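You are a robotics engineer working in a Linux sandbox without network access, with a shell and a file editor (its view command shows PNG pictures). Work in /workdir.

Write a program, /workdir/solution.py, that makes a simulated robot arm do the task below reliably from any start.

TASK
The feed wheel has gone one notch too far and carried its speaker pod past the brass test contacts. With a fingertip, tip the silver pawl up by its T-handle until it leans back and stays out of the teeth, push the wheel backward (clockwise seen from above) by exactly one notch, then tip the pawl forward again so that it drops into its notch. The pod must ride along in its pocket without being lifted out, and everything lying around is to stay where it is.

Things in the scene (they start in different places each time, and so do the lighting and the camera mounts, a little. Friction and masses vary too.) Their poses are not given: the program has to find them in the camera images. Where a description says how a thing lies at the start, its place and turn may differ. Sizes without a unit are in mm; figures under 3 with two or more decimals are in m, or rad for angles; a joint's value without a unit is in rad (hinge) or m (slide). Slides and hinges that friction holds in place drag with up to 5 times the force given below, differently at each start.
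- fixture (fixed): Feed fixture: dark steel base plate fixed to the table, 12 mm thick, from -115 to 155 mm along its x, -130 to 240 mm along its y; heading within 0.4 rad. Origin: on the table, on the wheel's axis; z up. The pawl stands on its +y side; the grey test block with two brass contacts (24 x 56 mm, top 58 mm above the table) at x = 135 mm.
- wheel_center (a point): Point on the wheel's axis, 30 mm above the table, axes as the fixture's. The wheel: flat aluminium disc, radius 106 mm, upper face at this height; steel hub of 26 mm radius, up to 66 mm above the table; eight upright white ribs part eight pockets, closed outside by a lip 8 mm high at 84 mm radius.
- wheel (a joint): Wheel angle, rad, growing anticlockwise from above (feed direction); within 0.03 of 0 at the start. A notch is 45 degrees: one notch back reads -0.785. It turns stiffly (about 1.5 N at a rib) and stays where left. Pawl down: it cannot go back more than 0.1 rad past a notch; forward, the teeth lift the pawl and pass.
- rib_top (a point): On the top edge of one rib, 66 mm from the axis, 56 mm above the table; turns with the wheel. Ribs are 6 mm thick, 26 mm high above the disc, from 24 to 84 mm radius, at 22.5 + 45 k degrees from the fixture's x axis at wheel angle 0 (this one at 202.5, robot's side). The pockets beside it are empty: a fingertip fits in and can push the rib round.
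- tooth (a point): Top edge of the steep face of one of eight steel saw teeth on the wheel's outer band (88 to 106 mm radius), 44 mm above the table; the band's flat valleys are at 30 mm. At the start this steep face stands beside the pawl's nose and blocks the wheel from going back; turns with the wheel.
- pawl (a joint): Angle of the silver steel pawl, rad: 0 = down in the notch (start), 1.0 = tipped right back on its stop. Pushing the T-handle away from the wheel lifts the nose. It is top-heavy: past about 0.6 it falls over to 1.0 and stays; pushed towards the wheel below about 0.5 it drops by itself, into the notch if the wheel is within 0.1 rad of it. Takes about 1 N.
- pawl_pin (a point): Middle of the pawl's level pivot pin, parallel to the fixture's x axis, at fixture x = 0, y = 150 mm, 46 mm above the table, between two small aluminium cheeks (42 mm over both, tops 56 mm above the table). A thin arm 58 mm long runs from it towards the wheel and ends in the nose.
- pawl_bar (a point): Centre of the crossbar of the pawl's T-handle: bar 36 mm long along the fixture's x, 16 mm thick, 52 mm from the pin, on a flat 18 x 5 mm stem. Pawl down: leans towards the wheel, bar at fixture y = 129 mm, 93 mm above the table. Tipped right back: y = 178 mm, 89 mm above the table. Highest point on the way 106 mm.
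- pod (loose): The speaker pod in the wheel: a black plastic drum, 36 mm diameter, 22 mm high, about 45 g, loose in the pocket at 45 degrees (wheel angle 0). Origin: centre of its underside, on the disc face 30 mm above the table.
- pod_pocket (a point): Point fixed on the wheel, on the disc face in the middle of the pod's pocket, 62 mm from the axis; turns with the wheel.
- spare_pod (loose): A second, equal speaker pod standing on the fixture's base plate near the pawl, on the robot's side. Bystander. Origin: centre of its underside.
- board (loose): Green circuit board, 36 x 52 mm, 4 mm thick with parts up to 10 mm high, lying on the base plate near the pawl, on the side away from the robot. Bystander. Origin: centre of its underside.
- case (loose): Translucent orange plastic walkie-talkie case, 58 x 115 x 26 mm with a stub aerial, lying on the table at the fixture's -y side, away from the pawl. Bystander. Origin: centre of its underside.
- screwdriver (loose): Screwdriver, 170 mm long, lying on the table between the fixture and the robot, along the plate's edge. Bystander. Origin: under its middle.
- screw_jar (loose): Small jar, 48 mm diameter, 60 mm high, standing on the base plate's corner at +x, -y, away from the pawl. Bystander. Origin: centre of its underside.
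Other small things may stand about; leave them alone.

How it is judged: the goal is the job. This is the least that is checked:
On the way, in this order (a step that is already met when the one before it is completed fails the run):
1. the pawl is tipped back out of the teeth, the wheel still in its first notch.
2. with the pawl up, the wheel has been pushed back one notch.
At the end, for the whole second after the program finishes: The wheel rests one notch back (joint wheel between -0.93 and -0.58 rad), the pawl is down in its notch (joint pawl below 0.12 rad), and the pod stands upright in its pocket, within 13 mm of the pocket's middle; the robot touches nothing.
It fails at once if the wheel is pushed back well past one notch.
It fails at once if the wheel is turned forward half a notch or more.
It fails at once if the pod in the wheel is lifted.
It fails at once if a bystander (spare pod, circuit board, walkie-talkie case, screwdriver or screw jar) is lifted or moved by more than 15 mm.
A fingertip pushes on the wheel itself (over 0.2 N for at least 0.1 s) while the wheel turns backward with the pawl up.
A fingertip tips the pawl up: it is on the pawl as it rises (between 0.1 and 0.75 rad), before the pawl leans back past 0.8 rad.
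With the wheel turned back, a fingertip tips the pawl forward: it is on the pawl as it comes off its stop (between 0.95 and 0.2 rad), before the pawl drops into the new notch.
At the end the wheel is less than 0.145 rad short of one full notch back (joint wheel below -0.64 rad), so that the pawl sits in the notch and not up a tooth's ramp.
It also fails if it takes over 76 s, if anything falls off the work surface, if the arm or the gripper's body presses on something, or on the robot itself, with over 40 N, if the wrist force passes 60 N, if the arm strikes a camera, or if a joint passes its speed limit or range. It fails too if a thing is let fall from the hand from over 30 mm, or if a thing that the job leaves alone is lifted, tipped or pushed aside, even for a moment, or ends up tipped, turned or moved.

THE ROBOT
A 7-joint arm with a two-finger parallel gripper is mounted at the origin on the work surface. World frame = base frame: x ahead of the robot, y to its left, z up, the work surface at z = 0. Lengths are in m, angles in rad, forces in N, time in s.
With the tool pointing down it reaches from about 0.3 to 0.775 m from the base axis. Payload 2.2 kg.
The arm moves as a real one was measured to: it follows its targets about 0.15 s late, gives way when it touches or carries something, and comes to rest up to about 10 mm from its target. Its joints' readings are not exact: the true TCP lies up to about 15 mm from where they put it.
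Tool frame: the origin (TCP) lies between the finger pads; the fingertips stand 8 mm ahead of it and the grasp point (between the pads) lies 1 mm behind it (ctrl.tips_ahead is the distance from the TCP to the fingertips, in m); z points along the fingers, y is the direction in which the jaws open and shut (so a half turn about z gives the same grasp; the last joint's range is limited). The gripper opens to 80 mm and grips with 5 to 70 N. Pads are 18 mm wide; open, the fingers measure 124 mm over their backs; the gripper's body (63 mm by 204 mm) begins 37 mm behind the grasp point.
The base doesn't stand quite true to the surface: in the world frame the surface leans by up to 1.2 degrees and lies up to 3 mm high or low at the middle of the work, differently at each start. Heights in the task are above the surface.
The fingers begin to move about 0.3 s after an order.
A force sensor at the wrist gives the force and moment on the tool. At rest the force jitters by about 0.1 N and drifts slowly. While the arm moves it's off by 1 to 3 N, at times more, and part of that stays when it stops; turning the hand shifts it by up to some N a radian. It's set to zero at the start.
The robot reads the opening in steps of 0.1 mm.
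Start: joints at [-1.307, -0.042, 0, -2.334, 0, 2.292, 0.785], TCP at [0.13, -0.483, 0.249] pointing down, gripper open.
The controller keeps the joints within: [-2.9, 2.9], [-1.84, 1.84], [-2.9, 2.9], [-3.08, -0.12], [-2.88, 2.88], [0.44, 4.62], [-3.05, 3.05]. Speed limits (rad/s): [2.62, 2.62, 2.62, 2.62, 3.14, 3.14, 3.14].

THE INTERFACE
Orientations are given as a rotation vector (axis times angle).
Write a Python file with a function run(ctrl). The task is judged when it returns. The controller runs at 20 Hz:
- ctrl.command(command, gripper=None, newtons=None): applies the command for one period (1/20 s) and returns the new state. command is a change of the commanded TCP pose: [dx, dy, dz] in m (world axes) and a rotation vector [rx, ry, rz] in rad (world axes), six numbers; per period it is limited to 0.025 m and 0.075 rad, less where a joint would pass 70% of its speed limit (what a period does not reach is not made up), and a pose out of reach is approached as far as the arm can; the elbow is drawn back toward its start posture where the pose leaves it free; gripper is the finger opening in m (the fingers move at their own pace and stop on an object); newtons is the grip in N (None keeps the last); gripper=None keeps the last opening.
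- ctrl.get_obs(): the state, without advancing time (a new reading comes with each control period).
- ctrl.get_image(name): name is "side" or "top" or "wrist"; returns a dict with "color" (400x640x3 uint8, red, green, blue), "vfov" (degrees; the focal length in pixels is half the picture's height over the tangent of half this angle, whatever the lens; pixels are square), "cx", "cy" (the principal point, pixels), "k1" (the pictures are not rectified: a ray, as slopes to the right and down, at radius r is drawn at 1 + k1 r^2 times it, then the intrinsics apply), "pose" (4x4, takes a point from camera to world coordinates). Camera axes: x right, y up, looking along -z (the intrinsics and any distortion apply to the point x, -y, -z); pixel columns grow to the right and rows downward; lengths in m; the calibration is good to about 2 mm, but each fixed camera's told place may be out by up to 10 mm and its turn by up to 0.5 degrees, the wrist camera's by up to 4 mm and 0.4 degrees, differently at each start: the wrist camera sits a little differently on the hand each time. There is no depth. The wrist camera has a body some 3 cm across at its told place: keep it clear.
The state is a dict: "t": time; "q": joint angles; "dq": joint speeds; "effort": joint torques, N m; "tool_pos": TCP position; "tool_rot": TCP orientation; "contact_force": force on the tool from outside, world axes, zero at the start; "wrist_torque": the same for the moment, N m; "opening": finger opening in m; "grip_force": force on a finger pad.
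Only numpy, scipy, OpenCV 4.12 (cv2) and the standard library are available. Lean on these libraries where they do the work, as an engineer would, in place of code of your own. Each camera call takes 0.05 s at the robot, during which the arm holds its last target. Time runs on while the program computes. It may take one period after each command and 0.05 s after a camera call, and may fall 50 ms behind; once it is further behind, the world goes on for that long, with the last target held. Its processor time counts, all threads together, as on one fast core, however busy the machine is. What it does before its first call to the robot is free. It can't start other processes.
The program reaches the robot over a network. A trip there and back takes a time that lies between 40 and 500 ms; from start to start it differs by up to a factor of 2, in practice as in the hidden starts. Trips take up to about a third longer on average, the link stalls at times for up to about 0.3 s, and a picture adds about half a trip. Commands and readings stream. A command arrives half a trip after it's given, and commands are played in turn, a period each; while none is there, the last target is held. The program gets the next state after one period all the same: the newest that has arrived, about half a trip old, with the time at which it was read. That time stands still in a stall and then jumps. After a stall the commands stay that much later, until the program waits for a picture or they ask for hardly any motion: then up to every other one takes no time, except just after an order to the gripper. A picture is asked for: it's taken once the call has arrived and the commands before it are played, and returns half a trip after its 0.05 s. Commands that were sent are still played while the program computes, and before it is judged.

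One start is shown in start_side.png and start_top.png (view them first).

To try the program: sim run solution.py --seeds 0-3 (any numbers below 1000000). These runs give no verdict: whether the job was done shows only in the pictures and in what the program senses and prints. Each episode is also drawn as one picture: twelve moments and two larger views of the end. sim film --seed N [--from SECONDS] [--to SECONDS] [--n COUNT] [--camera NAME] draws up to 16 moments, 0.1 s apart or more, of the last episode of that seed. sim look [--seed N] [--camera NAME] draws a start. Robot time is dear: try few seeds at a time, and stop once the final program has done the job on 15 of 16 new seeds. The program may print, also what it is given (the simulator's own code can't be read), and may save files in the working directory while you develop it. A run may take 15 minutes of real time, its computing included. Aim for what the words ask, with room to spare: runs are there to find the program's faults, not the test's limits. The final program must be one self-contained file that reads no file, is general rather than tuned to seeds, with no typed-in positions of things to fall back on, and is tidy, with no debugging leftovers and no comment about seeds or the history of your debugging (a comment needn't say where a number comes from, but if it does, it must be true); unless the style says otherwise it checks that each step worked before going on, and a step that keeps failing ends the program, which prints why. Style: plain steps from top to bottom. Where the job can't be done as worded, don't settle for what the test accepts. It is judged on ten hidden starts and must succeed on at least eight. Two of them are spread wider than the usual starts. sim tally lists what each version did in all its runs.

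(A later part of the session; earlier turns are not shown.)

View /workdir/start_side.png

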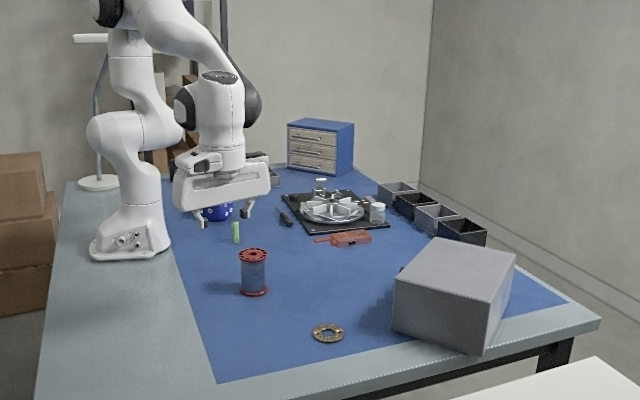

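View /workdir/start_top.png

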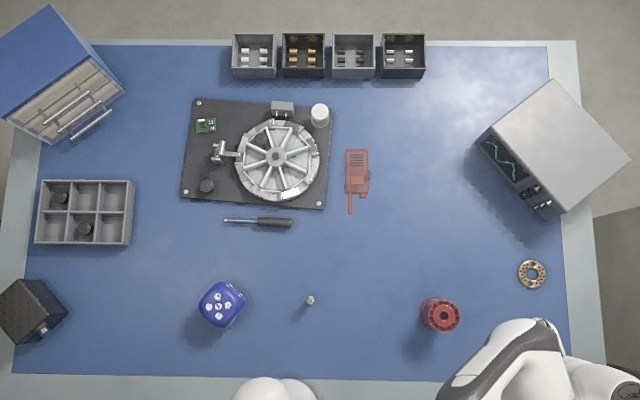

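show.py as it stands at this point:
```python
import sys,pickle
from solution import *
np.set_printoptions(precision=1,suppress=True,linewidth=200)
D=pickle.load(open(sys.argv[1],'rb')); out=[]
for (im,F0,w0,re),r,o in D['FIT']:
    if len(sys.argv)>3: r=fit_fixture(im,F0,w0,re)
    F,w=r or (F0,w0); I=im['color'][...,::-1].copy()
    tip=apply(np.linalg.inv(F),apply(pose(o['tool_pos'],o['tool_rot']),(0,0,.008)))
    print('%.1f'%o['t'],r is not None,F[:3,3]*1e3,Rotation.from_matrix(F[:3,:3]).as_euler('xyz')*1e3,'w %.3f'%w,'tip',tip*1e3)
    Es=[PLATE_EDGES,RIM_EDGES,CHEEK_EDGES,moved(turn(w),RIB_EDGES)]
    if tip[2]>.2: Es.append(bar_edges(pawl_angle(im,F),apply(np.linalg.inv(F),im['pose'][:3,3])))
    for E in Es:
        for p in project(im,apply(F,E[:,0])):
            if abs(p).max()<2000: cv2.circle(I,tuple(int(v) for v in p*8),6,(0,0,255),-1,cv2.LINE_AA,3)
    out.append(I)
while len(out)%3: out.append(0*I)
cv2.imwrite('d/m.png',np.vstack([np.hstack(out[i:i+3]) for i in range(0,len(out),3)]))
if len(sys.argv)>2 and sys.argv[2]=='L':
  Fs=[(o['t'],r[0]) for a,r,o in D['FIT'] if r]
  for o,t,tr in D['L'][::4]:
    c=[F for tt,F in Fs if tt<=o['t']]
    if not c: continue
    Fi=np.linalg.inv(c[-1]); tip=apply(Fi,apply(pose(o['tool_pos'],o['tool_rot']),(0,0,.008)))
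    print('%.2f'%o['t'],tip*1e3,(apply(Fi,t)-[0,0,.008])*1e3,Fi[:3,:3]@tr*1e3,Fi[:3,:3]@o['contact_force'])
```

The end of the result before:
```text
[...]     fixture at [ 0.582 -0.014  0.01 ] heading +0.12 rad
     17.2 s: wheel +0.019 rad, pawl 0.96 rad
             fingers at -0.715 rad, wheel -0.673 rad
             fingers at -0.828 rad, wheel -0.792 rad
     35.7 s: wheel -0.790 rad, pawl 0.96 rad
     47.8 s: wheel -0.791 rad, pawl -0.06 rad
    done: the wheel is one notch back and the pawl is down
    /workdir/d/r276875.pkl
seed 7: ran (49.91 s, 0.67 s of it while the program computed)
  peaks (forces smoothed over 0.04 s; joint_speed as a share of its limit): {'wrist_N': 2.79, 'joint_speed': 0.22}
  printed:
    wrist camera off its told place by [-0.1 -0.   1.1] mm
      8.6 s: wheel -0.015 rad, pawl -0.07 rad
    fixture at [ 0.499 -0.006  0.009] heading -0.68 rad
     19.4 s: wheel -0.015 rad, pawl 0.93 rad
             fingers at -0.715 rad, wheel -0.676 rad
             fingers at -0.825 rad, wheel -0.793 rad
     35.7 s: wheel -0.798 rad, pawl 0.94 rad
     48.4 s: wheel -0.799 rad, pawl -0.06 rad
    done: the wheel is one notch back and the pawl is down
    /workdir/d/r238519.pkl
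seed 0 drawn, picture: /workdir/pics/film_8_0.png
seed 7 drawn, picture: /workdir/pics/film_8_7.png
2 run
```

```bash
cd /workdir; python3 show.py d/r238519.pkl L
```

View /workdir/d/m.png

View /workdir/pics/film_8_7.png

```text
6.9 True [498.4  -7.4   8.5] [   1.9  -18.3 -658.1] w -0.017 tip [-14.6  57.3 252. ]
8.7 True [498.7  -6.3   8.9] [   4.1  -15.4 -659.3] w -0.015 tip [-11.8  72.1 232.2]
11.0 True [498.8  -3.5   9.3] [   4.2  -15.4 -660. ] w -0.004 tip [  4.5 104.3 124.7]
19.4 True [498.9  -5.6   9.3] [   5.2  -15.4 -658.1] w -0.015 tip [-16.5  72.1 228.8]
21.9 True [496.7  -1.2   7.6] [   5.2  -15.4 -658.3] w -0.011 tip [-47.2 -45.9 127.3]
29.3 True [497.1   1.3   8.5] [   5.2  -15.5 -654.4] w -0.676 tip [-61.3   5.1  43.4]
30.8 True [497.3   1.2   8.4] [   5.2  -15.5 -654.8] w -0.793 tip [-59.8  12.1  43.6]
35.8 True [498.8  -5.7   9.2] [   4.5  -16.6 -659.3] w -0.798 tip [-15.3  79.6 229. ]
40.0 True [500.4  -5.3  10.7] [   4.5  -16.6 -656.7] w -0.798 tip [ -0.9 202.2 123.7]
48.5 True [498.6  -5.8   8.8] [   7.3  -17.  -659.3] w -0.799 tip [-14.5  72.7 230.3]
6.96 [-14.6  57.3 252. ] [-15.   57.2 250.8] [-3.1 -4.7  5.8] [-0.4 -0.5  0.1]
7.15 [-14.6  57.3 252. ] [-11.6  69.1 236.9] [-3.3 -4.9  5.7] [-0.5 -0.6  0.2]
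7.35 [-15.3  59.9 250.9] [-10.  75. 230.] [-3.5 -5.2  5.5] [-0.3  0.3  0.5]
7.55 [-15.2  69.3 237.6] [-10.  75. 230.] [-3.1 -5.8  5.3] [-0.5 -0.5 -0.2]
7.75 [-13.4  70.9 230.9] [-10.  75. 230.] [-2.  -5.5  5.5] [-0.5 -0.4 -0.3]
7.96 [-11.6  71.  232.3] [-10.  75. 230.] [-1.4 -4.6  5.4] [-0.5 -0.3  0.1]
8.15 [-11.3  71.4 232.8] [-10.  75. 230.] [-0.9 -3.4  4.6] [-0.8 -0.4 -0.2]
8.75 [-11.7  72.1 232. ] [-10.   75.4 225.8] [-0.6 -2.4  3.8] [-0.4 -0.6 -0.1]
8.95 [-11.6  72.1 231.8] [ -7.7  82.1 202.3] [-0.2 -1.7  3. ] [-0.3 -0.6  0.2]
9.15 [-11.2  74.9 222.8] [ -4.3  91.7 168.5] [ 0.1 -1.2  2.7] [0.9 0.3 0.4]
9.34 [ -9.7  81.7 194.1] [ -1.3 100.3 138.2] [ 0.7 -0.5  2.4] [ 0.5 -0.5 -0.3]
9.55 [ -6.4  92.  156.3] [  0. 104. 125.] [1.6 0.3 2.8] [-0.5  1.   0.2]
9.74 [ -2.5 100.5 130.4] [  0. 104. 125.] [2.4 0.9 3.6] [-0.3 -0.4 -1.2]
9.94 [  1.2 105.1 123.5] [  0. 104. 125.] [2.6 1.2 4. ] [ 0.1 -0.5 -0.2]
10.14 [  3.2 106.6 125.4] [  0. 104. 125.] [1.8 0.7 4.1] [-0.6 -0.4 -0. ]
10.35 [  3.2 106.5 125.3] [  0. 104. 125.] [ 0.9 -0.   4. ] [-0.7 -0.3 -0.2]
10.52 [  3.1 106.5 125.3] [  0. 104. 125.] [-0.1 -0.8  3.9] [-0.5 -0.3  0. ]
11.07 [  4.4 104.2 124.6] [  1.5 101.9 123.6] [-1.  -1.5  3.9] [-0.6 -0.2 -0.2]
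11.28 [  4.4 104.1 124.6] [  1.3 102.3 116.5] [-1.9 -2.2  3.9] [-0.5 -0.3  0.2]
11.37 [  4.1 103.8 124.1] [  0.8 102.9 105.6] [-2.7 -2.8  3.9] [-0.6 -0.2 -0.3]
11.69 [ -0.  100.7 117.1] [  0.4 103.5  94.2] [-3.2 -3.1  4. ] [-0.7 -0.6 -0. ]
11.89 [ -0.1 100.7 114.3] [  0.1 103.9  85.9] [-2.9 -2.6  4.1] [-1.1 -0.1  0.4]
12.08 [ -2.2  99.9 104.2] [  0.  104.   83.6] [-2.4 -1.9  3.4] [-0.6 -0.3 -0.5]
12.29 [ -3.3 100.2  91.7] [  0.  104.   83.6] [-1.4 -1.   3.3] [-0.3 -0.3 -0.6]
12.49 [ -3.4 100.5  86. ] [  0.  104.   83.6] [-0.4  0.1  3.2] [-0.8 -0.5 -0.1]
12.68 [ -3.2 100.9  85.5] [  0.  104.   83.6] [0.6 1.1 2.7] [-0.6 -0.1 -0. ]
12.87 [ -2.3 101.5  86.2] [  0.  104.   83.6] [1.4 2.  2. ] [-0.9 -0.2  0. ]
13.09 [ -1.3 102.5  86.1] [  0.  104.   83.6] [2.  2.7 1.2] [-0.6 -0.5  0.3]
13.29 [ -0.3 103.4  85.3] [  0.  104.   83.6] [2.2 3.  0.5] [-0.  -0.3 -0.1]
13.50 [  0.6 104.3  84.5] [  0.  104.   83.6] [2.2 3.1 0.1] [-0.5 -0.3 -0. ]
13.69 [  1.  104.8  83.7] [  0.  104.   83.6] [ 2.   3.  -0.1] [-0.4 -0.6 -0. ]
13.89 [  1.2 105.   83. ] [  0.  104.   83.6] [ 1.7  2.8 -0.1] [-0.3 -0.5 -0.3]
14.09 [  1.1 105.   82.7] [  0.  104.9  83.6] [1.3 2.6 0.1] [-0.4 -0.5 -0. ]
14.30 [  1.1 105.   82.6] [  0.  108.2  83.6] [1.  2.5 0.4] [-0.4 -0.5 -0.1]
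14.49 [  1.  105.   82.6] [  0.  113.4  83.7] [0.6 2.5 0.7] [-0.6 -0.8 -0.2]
14.70 [  1.1 107.3  82.8] [  0.  120.   83.8] [0.3 2.5 1. ] [-0.6 -0.7  0. ]
14.90 [  0.5 111.7  83. ] [  0.  127.3  83.9] [0.  2.4 1.2] [-0.3 -1.4  1.1]
15.09 [  0.5 115.7  84.9] [  0.  134.7  84. ] [-0.1  2.4  1.3] [-0.  -1.9  2.3]
15.29 [  0.1 122.9  85.7] [  0.  141.6  84.1] [-0.3  2.3  0.8] [ 0.7 -1.3  1.1]
15.48 [ -0.5 130.6  84.8] [  0.  147.2  84.1] [-0.2  2.4  0.4] [-0.7 -0.7  0.2]
15.68 [ -0.7 138.   84.4] [  0.  151.1  84.2] [-0.1  2.5  0.2] [-0.4 -0.6 -0.2]
15.90 [ -0.9 145.1  83.7] [  0.  152.5  84.2] [0.2 2.5 0.1] [-0.7 -0.3  0. ]
16.09 [ -0.8 150.   83. ] [  0.  152.5  84.2] [0.4 2.5 0.4] [-0.3 -0.9  0.1]
16.29 [ -0.4 152.9  82.7] [  0.  152.5  84.2] [0.6 2.5 0.8] [-0.6 -0.4 -0.4]
16.50 [  0.3 153.3  82.6] [  0.  152.5  84.2] [0.6 2.3 1.3] [-0.4 -0.4  0. ]
16.70 [  0.8 153.3  82.9] [  0.  152.5  89. ] [0.5 2.1 1.7] [-0.4 -0.4 -0.2]
16.89 [  1.1 153.7  83.4] [  0.  152.5 104.6] [0.2 1.8 2.1] [-0.4 -0.9 -0.4]
17.10 [  2.6 155.3  93.7] [  0.  152.5 120.2] [-0.3  1.3  2.1] [-0.3  0.3 -0.9]
17.29 [  3.1 155.9 114.1] [ -0.1 152.1 125.6] [-1.2  0.4  2.1] [ 0.6 -0.5  1.1]
17.49 [  2.  154.5 127.4] [ -1.3 142.3 138.8] [-2.  -0.5  2.1] [-0.3 -0.7 -0.7]
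17.70 [  0.6 150.2 129.6] [ -3.7 124.2 163.3] [-2.4 -1.   1.6] [-0.4 -0.  -1. ]
17.88 [  0.9 139.9 144. ] [ -6.3 103.3 191.7] [-2.9 -1.2  1.5] [-0.5  0.1 -1.4]
18.10 [ -1.7 119.6 175.5] [ -8.7  85.2 216.2] [-3.7 -1.6  0.9] [-0.7  0.7 -1.2]
18.27 [ -4.9 100.1 200.9] [ -9.9  75.5 229.4] [-4.4 -1.8 -0.5] [-0.  -1.9  0.5]
18.49 [-10.   80.3 224.3] [-10.  75. 230.] [-4.8 -2.4 -0.8] [-0.6 -0.2  0.7]
18.68 [-14.   72.9 230.8] [-10.  75. 230.] [-4.2 -2.5 -0.7] [-0.5 -0.4  0. ]
18.89 [-15.9  71.  228.8] [-10.  75. 230.] [-3.  -1.8 -0.7] [-0.5 -0.5  0. ]
19.48 [-16.5  72.1 228.8] [-11.4  76.4 229.5] [-1.7 -0.9 -0.3] [-0.5 -0.5 -0.3]
19.69 [-16.5  72.1 228.8] [-14.8  66.2 220.5] [-0.5 -0.4 -0.7] [-0.4 -0.3 -0.2]
19.88 [-15.9  70.6 227.1] [-21.4  46.2 202.7] [ 0.6 -0.2 -1.4] [-0.4  1.2  0.7]
20.09 [-18.1  55.9 209.3] [-29.7  21.  180.4] [ 1.3  0.  -1.5] [-1.4  0.1  1.4]
20.28 [-22.7  34.5 185.5] [-38.2  -4.8 157.5] [ 1.   0.3 -0.2] [-0.8  0.5  1.1]
20.48 [-29.7  12.7 165.4] [-45.3 -26.5 138.2] [ 0.  -0.1  1.3] [-1.3 -1.4  0.1]
20.69 [-40.  -14.1 144.2] [-49.7 -39.6 126.6] [-0.8 -1.3  2.1] [-0.1 -1.3 -0.6]
20.88 [-47.6 -32.9 129.8] [-50.3 -41.4 125. ] [-1.3 -2.   2.8] [-0.6 -1.1  0.2]
21.08 [-52.2 -43.1 122.8] [-50.3 -41.4 125. ] [-1.1 -2.3  3.2] [-0.3 -0.9 -0.7]
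21.28 [-52.3 -43.3 124.8] [-50.3 -41.4 125. ] [-0.5 -1.7  3.7] [-0.1 -0.5 -0.2]
21.48 [-52.1 -43.2 125.7] [-50.3 -41.4 125. ] [ 0.1 -1.2  3.6] [-0.7 -0.5  0.1]
22.02 [-47.2 -45.9 127.3] [-45.9 -43.5 125.3] [ 0.5 -0.5  3.4] [-0.5 -0.5  0. ]
22.25 [-47.2 -45.8 127.3] [-46.2 -43.4 120.3] [1.  0.2 3.2] [-0.2 -0.5 -0.1]
22.44 [-47.1 -45.5 127.5] [-46.6 -43.2 112.1] [1.4 0.8 2.9] [ 0.  -0.6  0.1]
22.64 [-47. -45. 125.] [-47.1 -43.  101.8] [1.8 1.4 2.6] [ 0.1 -0.2  0.2]
22.84 [-47.5 -44.6 116.1] [-47.7 -42.7  90.3] [2.1 1.8 2.5] [-0.5  0.1  0.9]
23.03 [-48.  -44.3 105.5] [-48.4 -42.4  78.4] [2.4 2.1 2.4] [-0.2 -1.  -0.9]
23.24 [-48.7 -44.   93.5] [-48.9 -42.2  67. ] [2.7 2.5 2.3] [-0.7 -0.2  0.8]
23.43 [-49.3 -43.6  82.8] [-49.5 -41.9  57.2] [3.1 2.8 2.2] [-0.1 -0.3 -0.1]
23.64 [-49.2 -42.8  70.6] [-49.9 -41.8  49.7] [3.4 3.1 2.1] [-0.3 -1.1  0.4]
23.84 [-48.3 -41.5  60.7] [-50.1 -41.7  45.6] [3.4 3.1 1.8] [-1.  -0.9  0. ]
24.03 [-47.  -40.2  53. ] [-50.1 -41.6  45. ] [2.9 2.8 2.1] [-0.1 -1.2 -0.2]
24.25 [-46.5 -39.5  47.5] [-50.1 -41.6  45. ] [2.  2.2 2.1] [-0.2 -0.4 -0. ]
24.45 [-46.5 -39.4  46.8] [-50.1 -41.6  45. ] [0.9 1.5 2. ] [-0.5 -0.7  0.1]
24.65 [-46.6 -39.3  46.8] [-50.1 -41.6  45. ] [-0.1  0.8  1.4] [-0.4 -0.5  0.1]
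24.85 [-46.6 -39.3  46.8] [-50.1 -41.6  45. ] [-1.2  0.1  0.9] [-0.5 -0.5  0.1]
25.03 [-47.3 -39.6  46.4] [-50.1 -41.6  45. ] [-2.2 -0.6  0.4] [-0.5 -1.  -0.2]
25.25 [-48.5 -40.5  45.6] [-50.1 -41.6  45. ] [-2.9 -1.1  0.1] [-0.5 -0.5  0.4]
25.43 [-49.4 -41.1  45.1] [-50.1 -41.6  45. ] [-3.2 -1.4 -0.1] [-0.2 -0.5  0.2]
25.64 [-50.1 -41.6  44.7] [-50.1 -41.6  45. ] [-3.3 -1.5 -0.1] [-0.3 -0.6  0.3]
25.83 [-50.4 -41.8  44.4] [-50.6 -40.5  45. ] [-3.3 -1.5 -0. ] [-0.4 -0.7 -0.1]
26.04 [-50.5 -41.9  44.4] [-52.6 -35.4  45. ] [-3.2 -1.4  0.2] [-0.3 -0.6  0.1]
26.25 [-51.8 -40.2  44.4] [-53.2 -34.   45. ] [-3.1 -1.4  0.3] [-0.2 -1.1 -0.3]
26.43 [-54.  -37.4  44.4] [-54.1 -32.5  45. ] [-2.7 -1.2  0.5] [-0.5 -0.3  0.3]
26.64 [-54.3 -37.   44.4] [-55.7 -29.8  45. ] [-2.1 -0.9  0.7] [-0.  -0.7  0.4]
26.85 [-54.3 -35.9  44.7] [-57.6 -25.9  45. ] [-1.8 -0.2  0.8] [-0.8 -0.4  0.3]
27.03 [-55.7 -32.5  45. ] [-59.5 -21.2  45. ] [-1.5  0.2  0.9] [ 0.  -2.4 -0.1]
27.24 [-58.2 -27.9  45.2] [-61.1 -15.9  45. ] [-1.2  0.5  0.8] [ 0.5 -2.2  0.1]
27.44 [-60.4 -22.4  45.3] [-62.3 -10.3  45. ] [-0.9  0.8  0.8] [-0.5 -2.2 -0.1]
27.64 [-62.3 -16.8  45.5] [-63.   -4.9  45. ] [-0.5  1.   0.7] [-1.  -2.5  0.2]
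27.85 [-63.6 -10.7  45.6] [-63.2  -0.   45. ] [-0.2  1.1  0.5] [-1.  -2.4  1.7]
28.05 [-64.4  -5.   45.7] [-63.   4.  45.] [0.2 1.1 0.3] [-2.6 -2.2  1.8]
28.24 [-64.3  -1.   45.5] [-62.8   6.9  45. ] [0.6 1.2 0.1] [-2.8 -1.6  1.2]
28.43 [-63.9   2.6  45.2] [-62.6   8.2  45. ] [0.9 1.1 0. ] [-2.7 -2.1  1.3]
28.64 [-63.3   5.9  44.9] [-62.6   8.3  45. ] [ 1.1  1.1 -0. ] [-2.6 -1.8  0.5]
28.85 [-62.6   7.   44.4] [-62.6   8.3  45. ] [ 1.1  1.1 -0. ] [-2.4 -1.5  0.9]
29.41 [-61.3   5.1  43.4] [-61.3   6.8  44.2] [1.1 1.3 0.2] [-2.3 -1.6  1.1]
29.62 [-61.3   5.1  43.4] [-60.8   9.7  44.2] [1.  1.7 0.4] [-2.3 -1.4  1. ]
29.84 [-60.9   5.7  43.5] [-60.2  12.6  44.2] [0.9 2.  0.6] [-2.5 -1.7  0. ]
30.04 [-60.3   9.3  43.5] [-60.1  13.1  44.2] [0.8 2.1 0.8] [-2.2 -1.1  0.3]
30.24 [-59.6  12.   43.6] [-60.1  13.1  44.2] [0.6 2.2 1. ] [-1.9 -1.1  0.6]
30.81 [-59.8  12.1  43.6] [-60.4  12.7  44.2] [0.3 2.2 1.2] [-2.1 -1.5  0.6]
31.02 [-59.8  12.1  43.6] [-62.5   8.1  44.2] [0.1 2.4 1.4] [-2.  -1.7  0.4]
31.22 [-60.2  11.7  43.3] [-63.6   5.8  44.2] [-0.1  2.6  1.6] [-0.5 -0.1 -0.2]
31.42 [-63.3   8.3  42.5] [-63.6   5.8  44.2] [-0.1  2.7  1.9] [-0.7 -0.5  0.3]
31.62 [-64.2   7.5  43.9] [-63.6   5.8  44.2] [0.2 2.5 2.3] [-0.2 -0.7  0.2]
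31.81 [-64.    7.6  44.6] [-63.6   5.8  44.2] [0.4 2.1 2.3] [-0.5 -0.4 -0.1]
32.02 [-63.5   7.   44.6] [-63.6   5.8  49. ] [0.5 1.6 2.3] [-0.5 -0.5 -0. ]
32.23 [-63.1   6.8  44.8] [-63.6   5.8  61.3] [0.4 1.3 2.3] [-0.5 -0.5 -0.3]
32.42 [-62.7   7.9  49.8] [-63.6   5.8  77.9] [0.2 0.9 2.3] [-0.2 -0.6 -0.4]
32.62 [-61.5   9.4  64. ] [-63.6   5.8  95.7] [-0.2  0.1  2.2] [-0.7 -1.7 -0.6]
32.83 [-61.7   9.3  83.1] [-63.6   5.8 111.5] [-0.9 -1.   2.2] [-0.2 -0.6 -1.5]
33.02 [-62.6   8.2 101. ] [-63.6   5.8 122.2] [-1.4 -1.9  2.1] [-1.2 -0.4  0.4]
33.22 [-63.9   6.7 115.2] [-63.3   6.2 125.6] [-1.5 -2.5  1.8] [-0.6 -0.6  0.2]
33.42 [-65.3   5.1 123.8] [-57.1  14.2 137.7] [-1.3 -2.5  1.7] [ 0.1  0.1 -0.3]
33.62 [-64.8   6.1 126.8] [-45.4  29.3 160.7] [-0.7 -2.3  1.6] [-0.9 -1.2 -0.3]
33.80 [-56.8  17.6 140.7] [-31.6  47.1 187.7] [-0.3 -2.4  1.5] [-1.  -1.2  1.4]
34.02 [-41.3  36.7 171.3] [-19.   63.3 212.3] [ 0.1 -2.7  1.5] [-1.7 -1.2 -1.2]
34.23 [-27.7  53.5 199.7] [-11.1  73.5 227.8] [ 0.8 -2.3  2. ] [-0.  -0.2  1.2]
34.42 [-17.8  66.  224.1] [-10.  75. 230.] [ 1.5 -1.7  1.6] [-0.2  0.4  0.4]
34.62 [-12.8  72.  235.5] [-10.  75. 230.] [ 2.5 -0.5  0.6] [-0.7 -0.1  0.9]
34.80 [-11.5  73.  232.4] [-10.  75. 230.] [ 3.2  0.2 -0.7] [-0.6 -1.2 -0.1]
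35.02 [-10.5  74.2 230.5] [-10.  75. 230.] [ 3.5  0.7 -1.1] [-0.6 -0.4 -0.1]
35.21 [-10.1  74.7 230. ] [-10.  75. 230.] [ 3.6  0.9 -1.2] [-0.3 -0.8 -0.3]
35.39 [ -9.9  75.1 229.7] [-10.  75. 230.] [ 3.6  0.9 -1.2] [-0.2 -0.6 -0.1]
36.02 [-15.3  79.6 229. ] [-14.6  86.7 223.1] [ 3.6  1.  -1.2] [-0.4 -0.6 -0.1]
36.22 [-14.7  81.8 226.7] [-12.3 105.6 207.3] [ 3.5  0.9 -1.2] [-1.2 -2.2  0.8]
36.40 [-12.8  92.7 216.5] [ -9.1 131.2 185.8] [ 3.2  1.  -1. ] [-0.8  0.1  0.3]
36.61 [-10.3 114.5 196.9] [ -5.6 158.6 162.8] [ 3.   1.6 -0.8] [-1.  -1.8  0. ]
36.78 [ -8.3 138.1 176.9] [ -2.6 183.  142.4] [ 2.9  2.3 -0.4] [-1.5 -0.9 -0. ]
37.01 [ -4.9 165.8 153.6] [ -0.5 199.4 128.6] [3.  2.9 0.1] [-0.2  0.3  0.7]
37.20 [ -2.4 187.3 136.1] [ -0.  203.7 125. ] [3.  2.8 1.1] [ 0.2 -1.   0.5]
37.41 [  0.7 202.9 123.3] [ -0.  203.7 125. ] [3.1 3.4 1.4] [-0.3  0.4 -0.8]
37.60 [  2.9 206.7 122.1] [ -0.  203.7 125. ] [2.6 3.1 2.2] [-0.3 -0.7  0.2]
37.80 [  3.4 207.3 122.9] [ -0.  203.7 125. ] [1.6 2.1 2.9] [-0.4 -0.4 -0.3]
38.01 [  3.4 207.3 122.9] [ -0.  203.7 125. ] [0.5 1.1 3.6] [-0.2 -0.6 -0.3]
38.18 [  3.2 207.4 122.9] [ -0.  203.7 125. ] [-0.5  0.   4.2] [-0.6 -0.5 -0.1]
38.41 [  2.9 207.7 122.9] [ -0.  203.7 125. ] [-1.5 -1.1  4.8] [-0.3 -0.5 -0.1]
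38.61 [  2.8 207.8 122.9] [ -0.  203.7 125. ] [-2.3 -2.2  5.5] [-0.3 -0.5 -0.3]
38.81 [  2.6 207.8 122.8] [ -0.  203.7 125. ] [-3.2 -3.4  6.1] [-0.1 -0.6 -0.1]
39.02 [  2.2 207.3 122.2] [ -0.  203.7 125. ] [-3.9 -4.6  6.8] [-0.4 -0.4 -0.2]
39.22 [  1.7 206.7 122.1] [ -0.  203.7 125. ] [-4.6 -5.6  7.7] [-0.3 -0.6  0. ]
39.41 [  1.  205.8 123. ] [ -0.  203.7 125. ] [-5.1 -6.3  8.5] [-0.2 -0.4 -0. ]
39.62 [  0.2 204.8 124.1] [ -0.  203.7 125. ] [-5.3 -6.8  9. ] [-0.6 -0.7 -0.1]
40.13 [ -0.9 202.1 123.8] [ -0.4 202.4 121.3] [-5.3 -6.8  9. ] [-0.4 -0.7 -0.1]
40.33 [ -1.1 201.8 123.6] [ -0.3 202.7 113. ] [-5.1 -6.7  8.9] [-0.1 -0.6  0.2]
40.52 [ -2.6 199.9 121.3] [ -0.2 203.  101.4] [-4.8 -6.3  8.9] [ 0.1 -0.5 -0.3]
40.73 [ -4.8 196.9 115.8] [ -0.1 203.4  89.9] [-4.  -5.2  8.9] [-0.7 -1.1  0.3]
40.92 [ -5.3 196.6 103.7] [ -0.  203.6  81.6] [-3.2 -3.8  8.9] [-0.2 -0.8 -0.5]
41.12 [ -5.4 196.7  92. ] [ -0.  203.7  79.4] [-2.4 -2.4  9.2] [ 0.2 -0.9 -0.1]
41.32 [ -4.9 198.   86.2] [ -0.  203.7  79.4] [-1.6 -1.   9.2] [-0.3 -0.7  0.1]
41.52 [ -3.5 200.1  86.4] [ -0.  203.7  79.4] [-0.6  0.2  8.7] [-0.8 -0.4 -0.2]
41.73 [ -2.6 201.4  86.9] [ -0.  203.7  79.4] [0.3 1.1 7.2] [-0.4 -0.5  0. ]
41.93 [ -1.7 202.5  85.7] [ -0.  203.7  79.4] [1.  1.7 5.7] [-0.6 -0.4 -0.4]
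42.13 [ -0.8 203.2  83.9] [ -0.  203.7  79.4] [1.4 2.  4.2] [-0.2 -0.5 -0.3]
42.33 [ -0.3 203.7  82.4] [ -0.  203.7  79.4] [1.5 2.1 3. ] [-0.1 -0.6 -0.4]
42.52 [ -0.  203.9  81. ] [ -0.  203.7  79.4] [1.5 2.1 2.3] [-0.4 -0.8 -0.2]
42.73 [  0.1 203.9  79.9] [ -0.  203.7  79.4] [1.5 2.1 1.9] [-0.6 -0.5  0.1]
42.92 [  0.  203.8  79.4] [  0.  203.6  79.4] [1.5 2.1 1.9] [-0.5 -0.8 -0.2]
43.12 [ -0.  203.8  79.2] [  0.  201.5  79.7] [1.5 2.1 1.9] [-0.4 -0.6 -0.1]
43.33 [  0.6 204.   79.4] [ -0.  197.   80.5] [1.5 2.1 1.9] [-0.4 -1.  -0.2]
43.36 [  0.8 204.1  79.5] [  0.  190.9  81.6] [1.2 2.  1.8] [-0.6 -0.5 -0.3]
43.72 [  2.6 200.6  81.7] [  0.  183.8  82.8] [0.7 1.8 1.6] [-0.4 -0.3 -0.4]
43.93 [  2.2 197.9  81.8] [  0.  176.5  84.1] [-0.1  1.5  1.1] [ 0.  -0.6 -0.6]
44.12 [  2.4 193.4  83.4] [  0.  169.7  85.3] [-0.8  0.7  0.9] [-0.2  0.6  0.9]
44.33 [  2.  186.9  86.2] [ -0.  163.9  86.3] [-1.5 -0.7  0.2] [-0.2  0.7  1.2]
44.52 [  0.7 177.8  85.1] [  0.  159.9  87. ] [-1.9 -1.9 -0.5] [-0.7  0.1  1. ]
44.73 [ -0.1 169.1  85. ] [  0.  158.5  87.3] [-2.  -2.6 -0.5] [-0.3 -0.6 -0.6]
44.91 [ -1.1 162.7  85.2] [  0.  158.5  87.3] [-1.9 -2.8 -0.3] [-0.9 -0.5 -0.2]
45.12 [ -1.9 158.3  85.6] [  0.  158.5  87.3] [-1.5 -2.7  0.2] [-0.3 -0.6 -0.3]
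45.33 [ -2.3 157.4  86.2] [  0.  158.5  87.3] [-0.8 -2.5  0.7] [-0.5 -0.6 -0.2]
45.50 [ -2.1 157.4  86.5] [ -0.  158.5  89.7] [-0.1 -2.2  0.9] [-0.2 -0.7 -0.5]
45.72 [ -1.7 157.2  87. ] [  0.  158.5 104. ] [ 0.4 -1.8  1.1] [-0.1 -0.4 -0.3]
45.92 [ -1.  157.6  89.1] [ -0.  158.5 119.9] [ 0.9 -1.4  1.1] [ 0.  -0.4 -0.6]
46.12 [ -0.3 158.3 102.9] [ -0.1 158.  125.6] [ 1.1 -1.2  1.5] [-0.6  0.1 -0.2]
46.31 [ -0.  158.3 120.7] [ -1.3 147.5 138.8] [ 1.1 -1.2  1.5] [ 0.4 -0.2  0.4]
46.52 [ -0.4 157.5 128.8] [ -3.7 128.  163.3] [ 1.2 -1.3  1.4] [-0.2 -0.2 -0.4]
46.73 [  1.9 150.6 136.5] [ -6.3 105.5 191.7] [ 1.  -1.5  1. ] [ 0.1 -0.9 -0.8]
46.93 [  3.  131.2 163.9] [ -8.7  86.  216.2] [-0.2 -1.9  0.9] [-0.9 -1.8 -0.5]
47.12 [ -0.3 108.3 193.8] [ -9.9  75.5 229.4] [-1.7 -2.3  0.3] [-1.8 -1.1  0.1]
47.33 [ -5.6  87.2 218.7] [-10.  75. 230.] [-3.1 -2.9 -0.4] [ 0.  -0.5  3. ]
47.53 [-11.4  74.6 231.6] [-10.  75. 230.] [-3.6 -3.1 -1.1] [ 0.1 -0.9 -0. ]
47.70 [-14.5  71.6 230.1] [-10.  75. 230.] [-2.7 -2.6 -1.5] [ 0.2 -0.2 -0.4]
47.93 [-15.5  70.6 228.6] [-10.  75. 230.] [-1.5 -1.6 -1.2] [-0.3 -0.6 -0.1]
```

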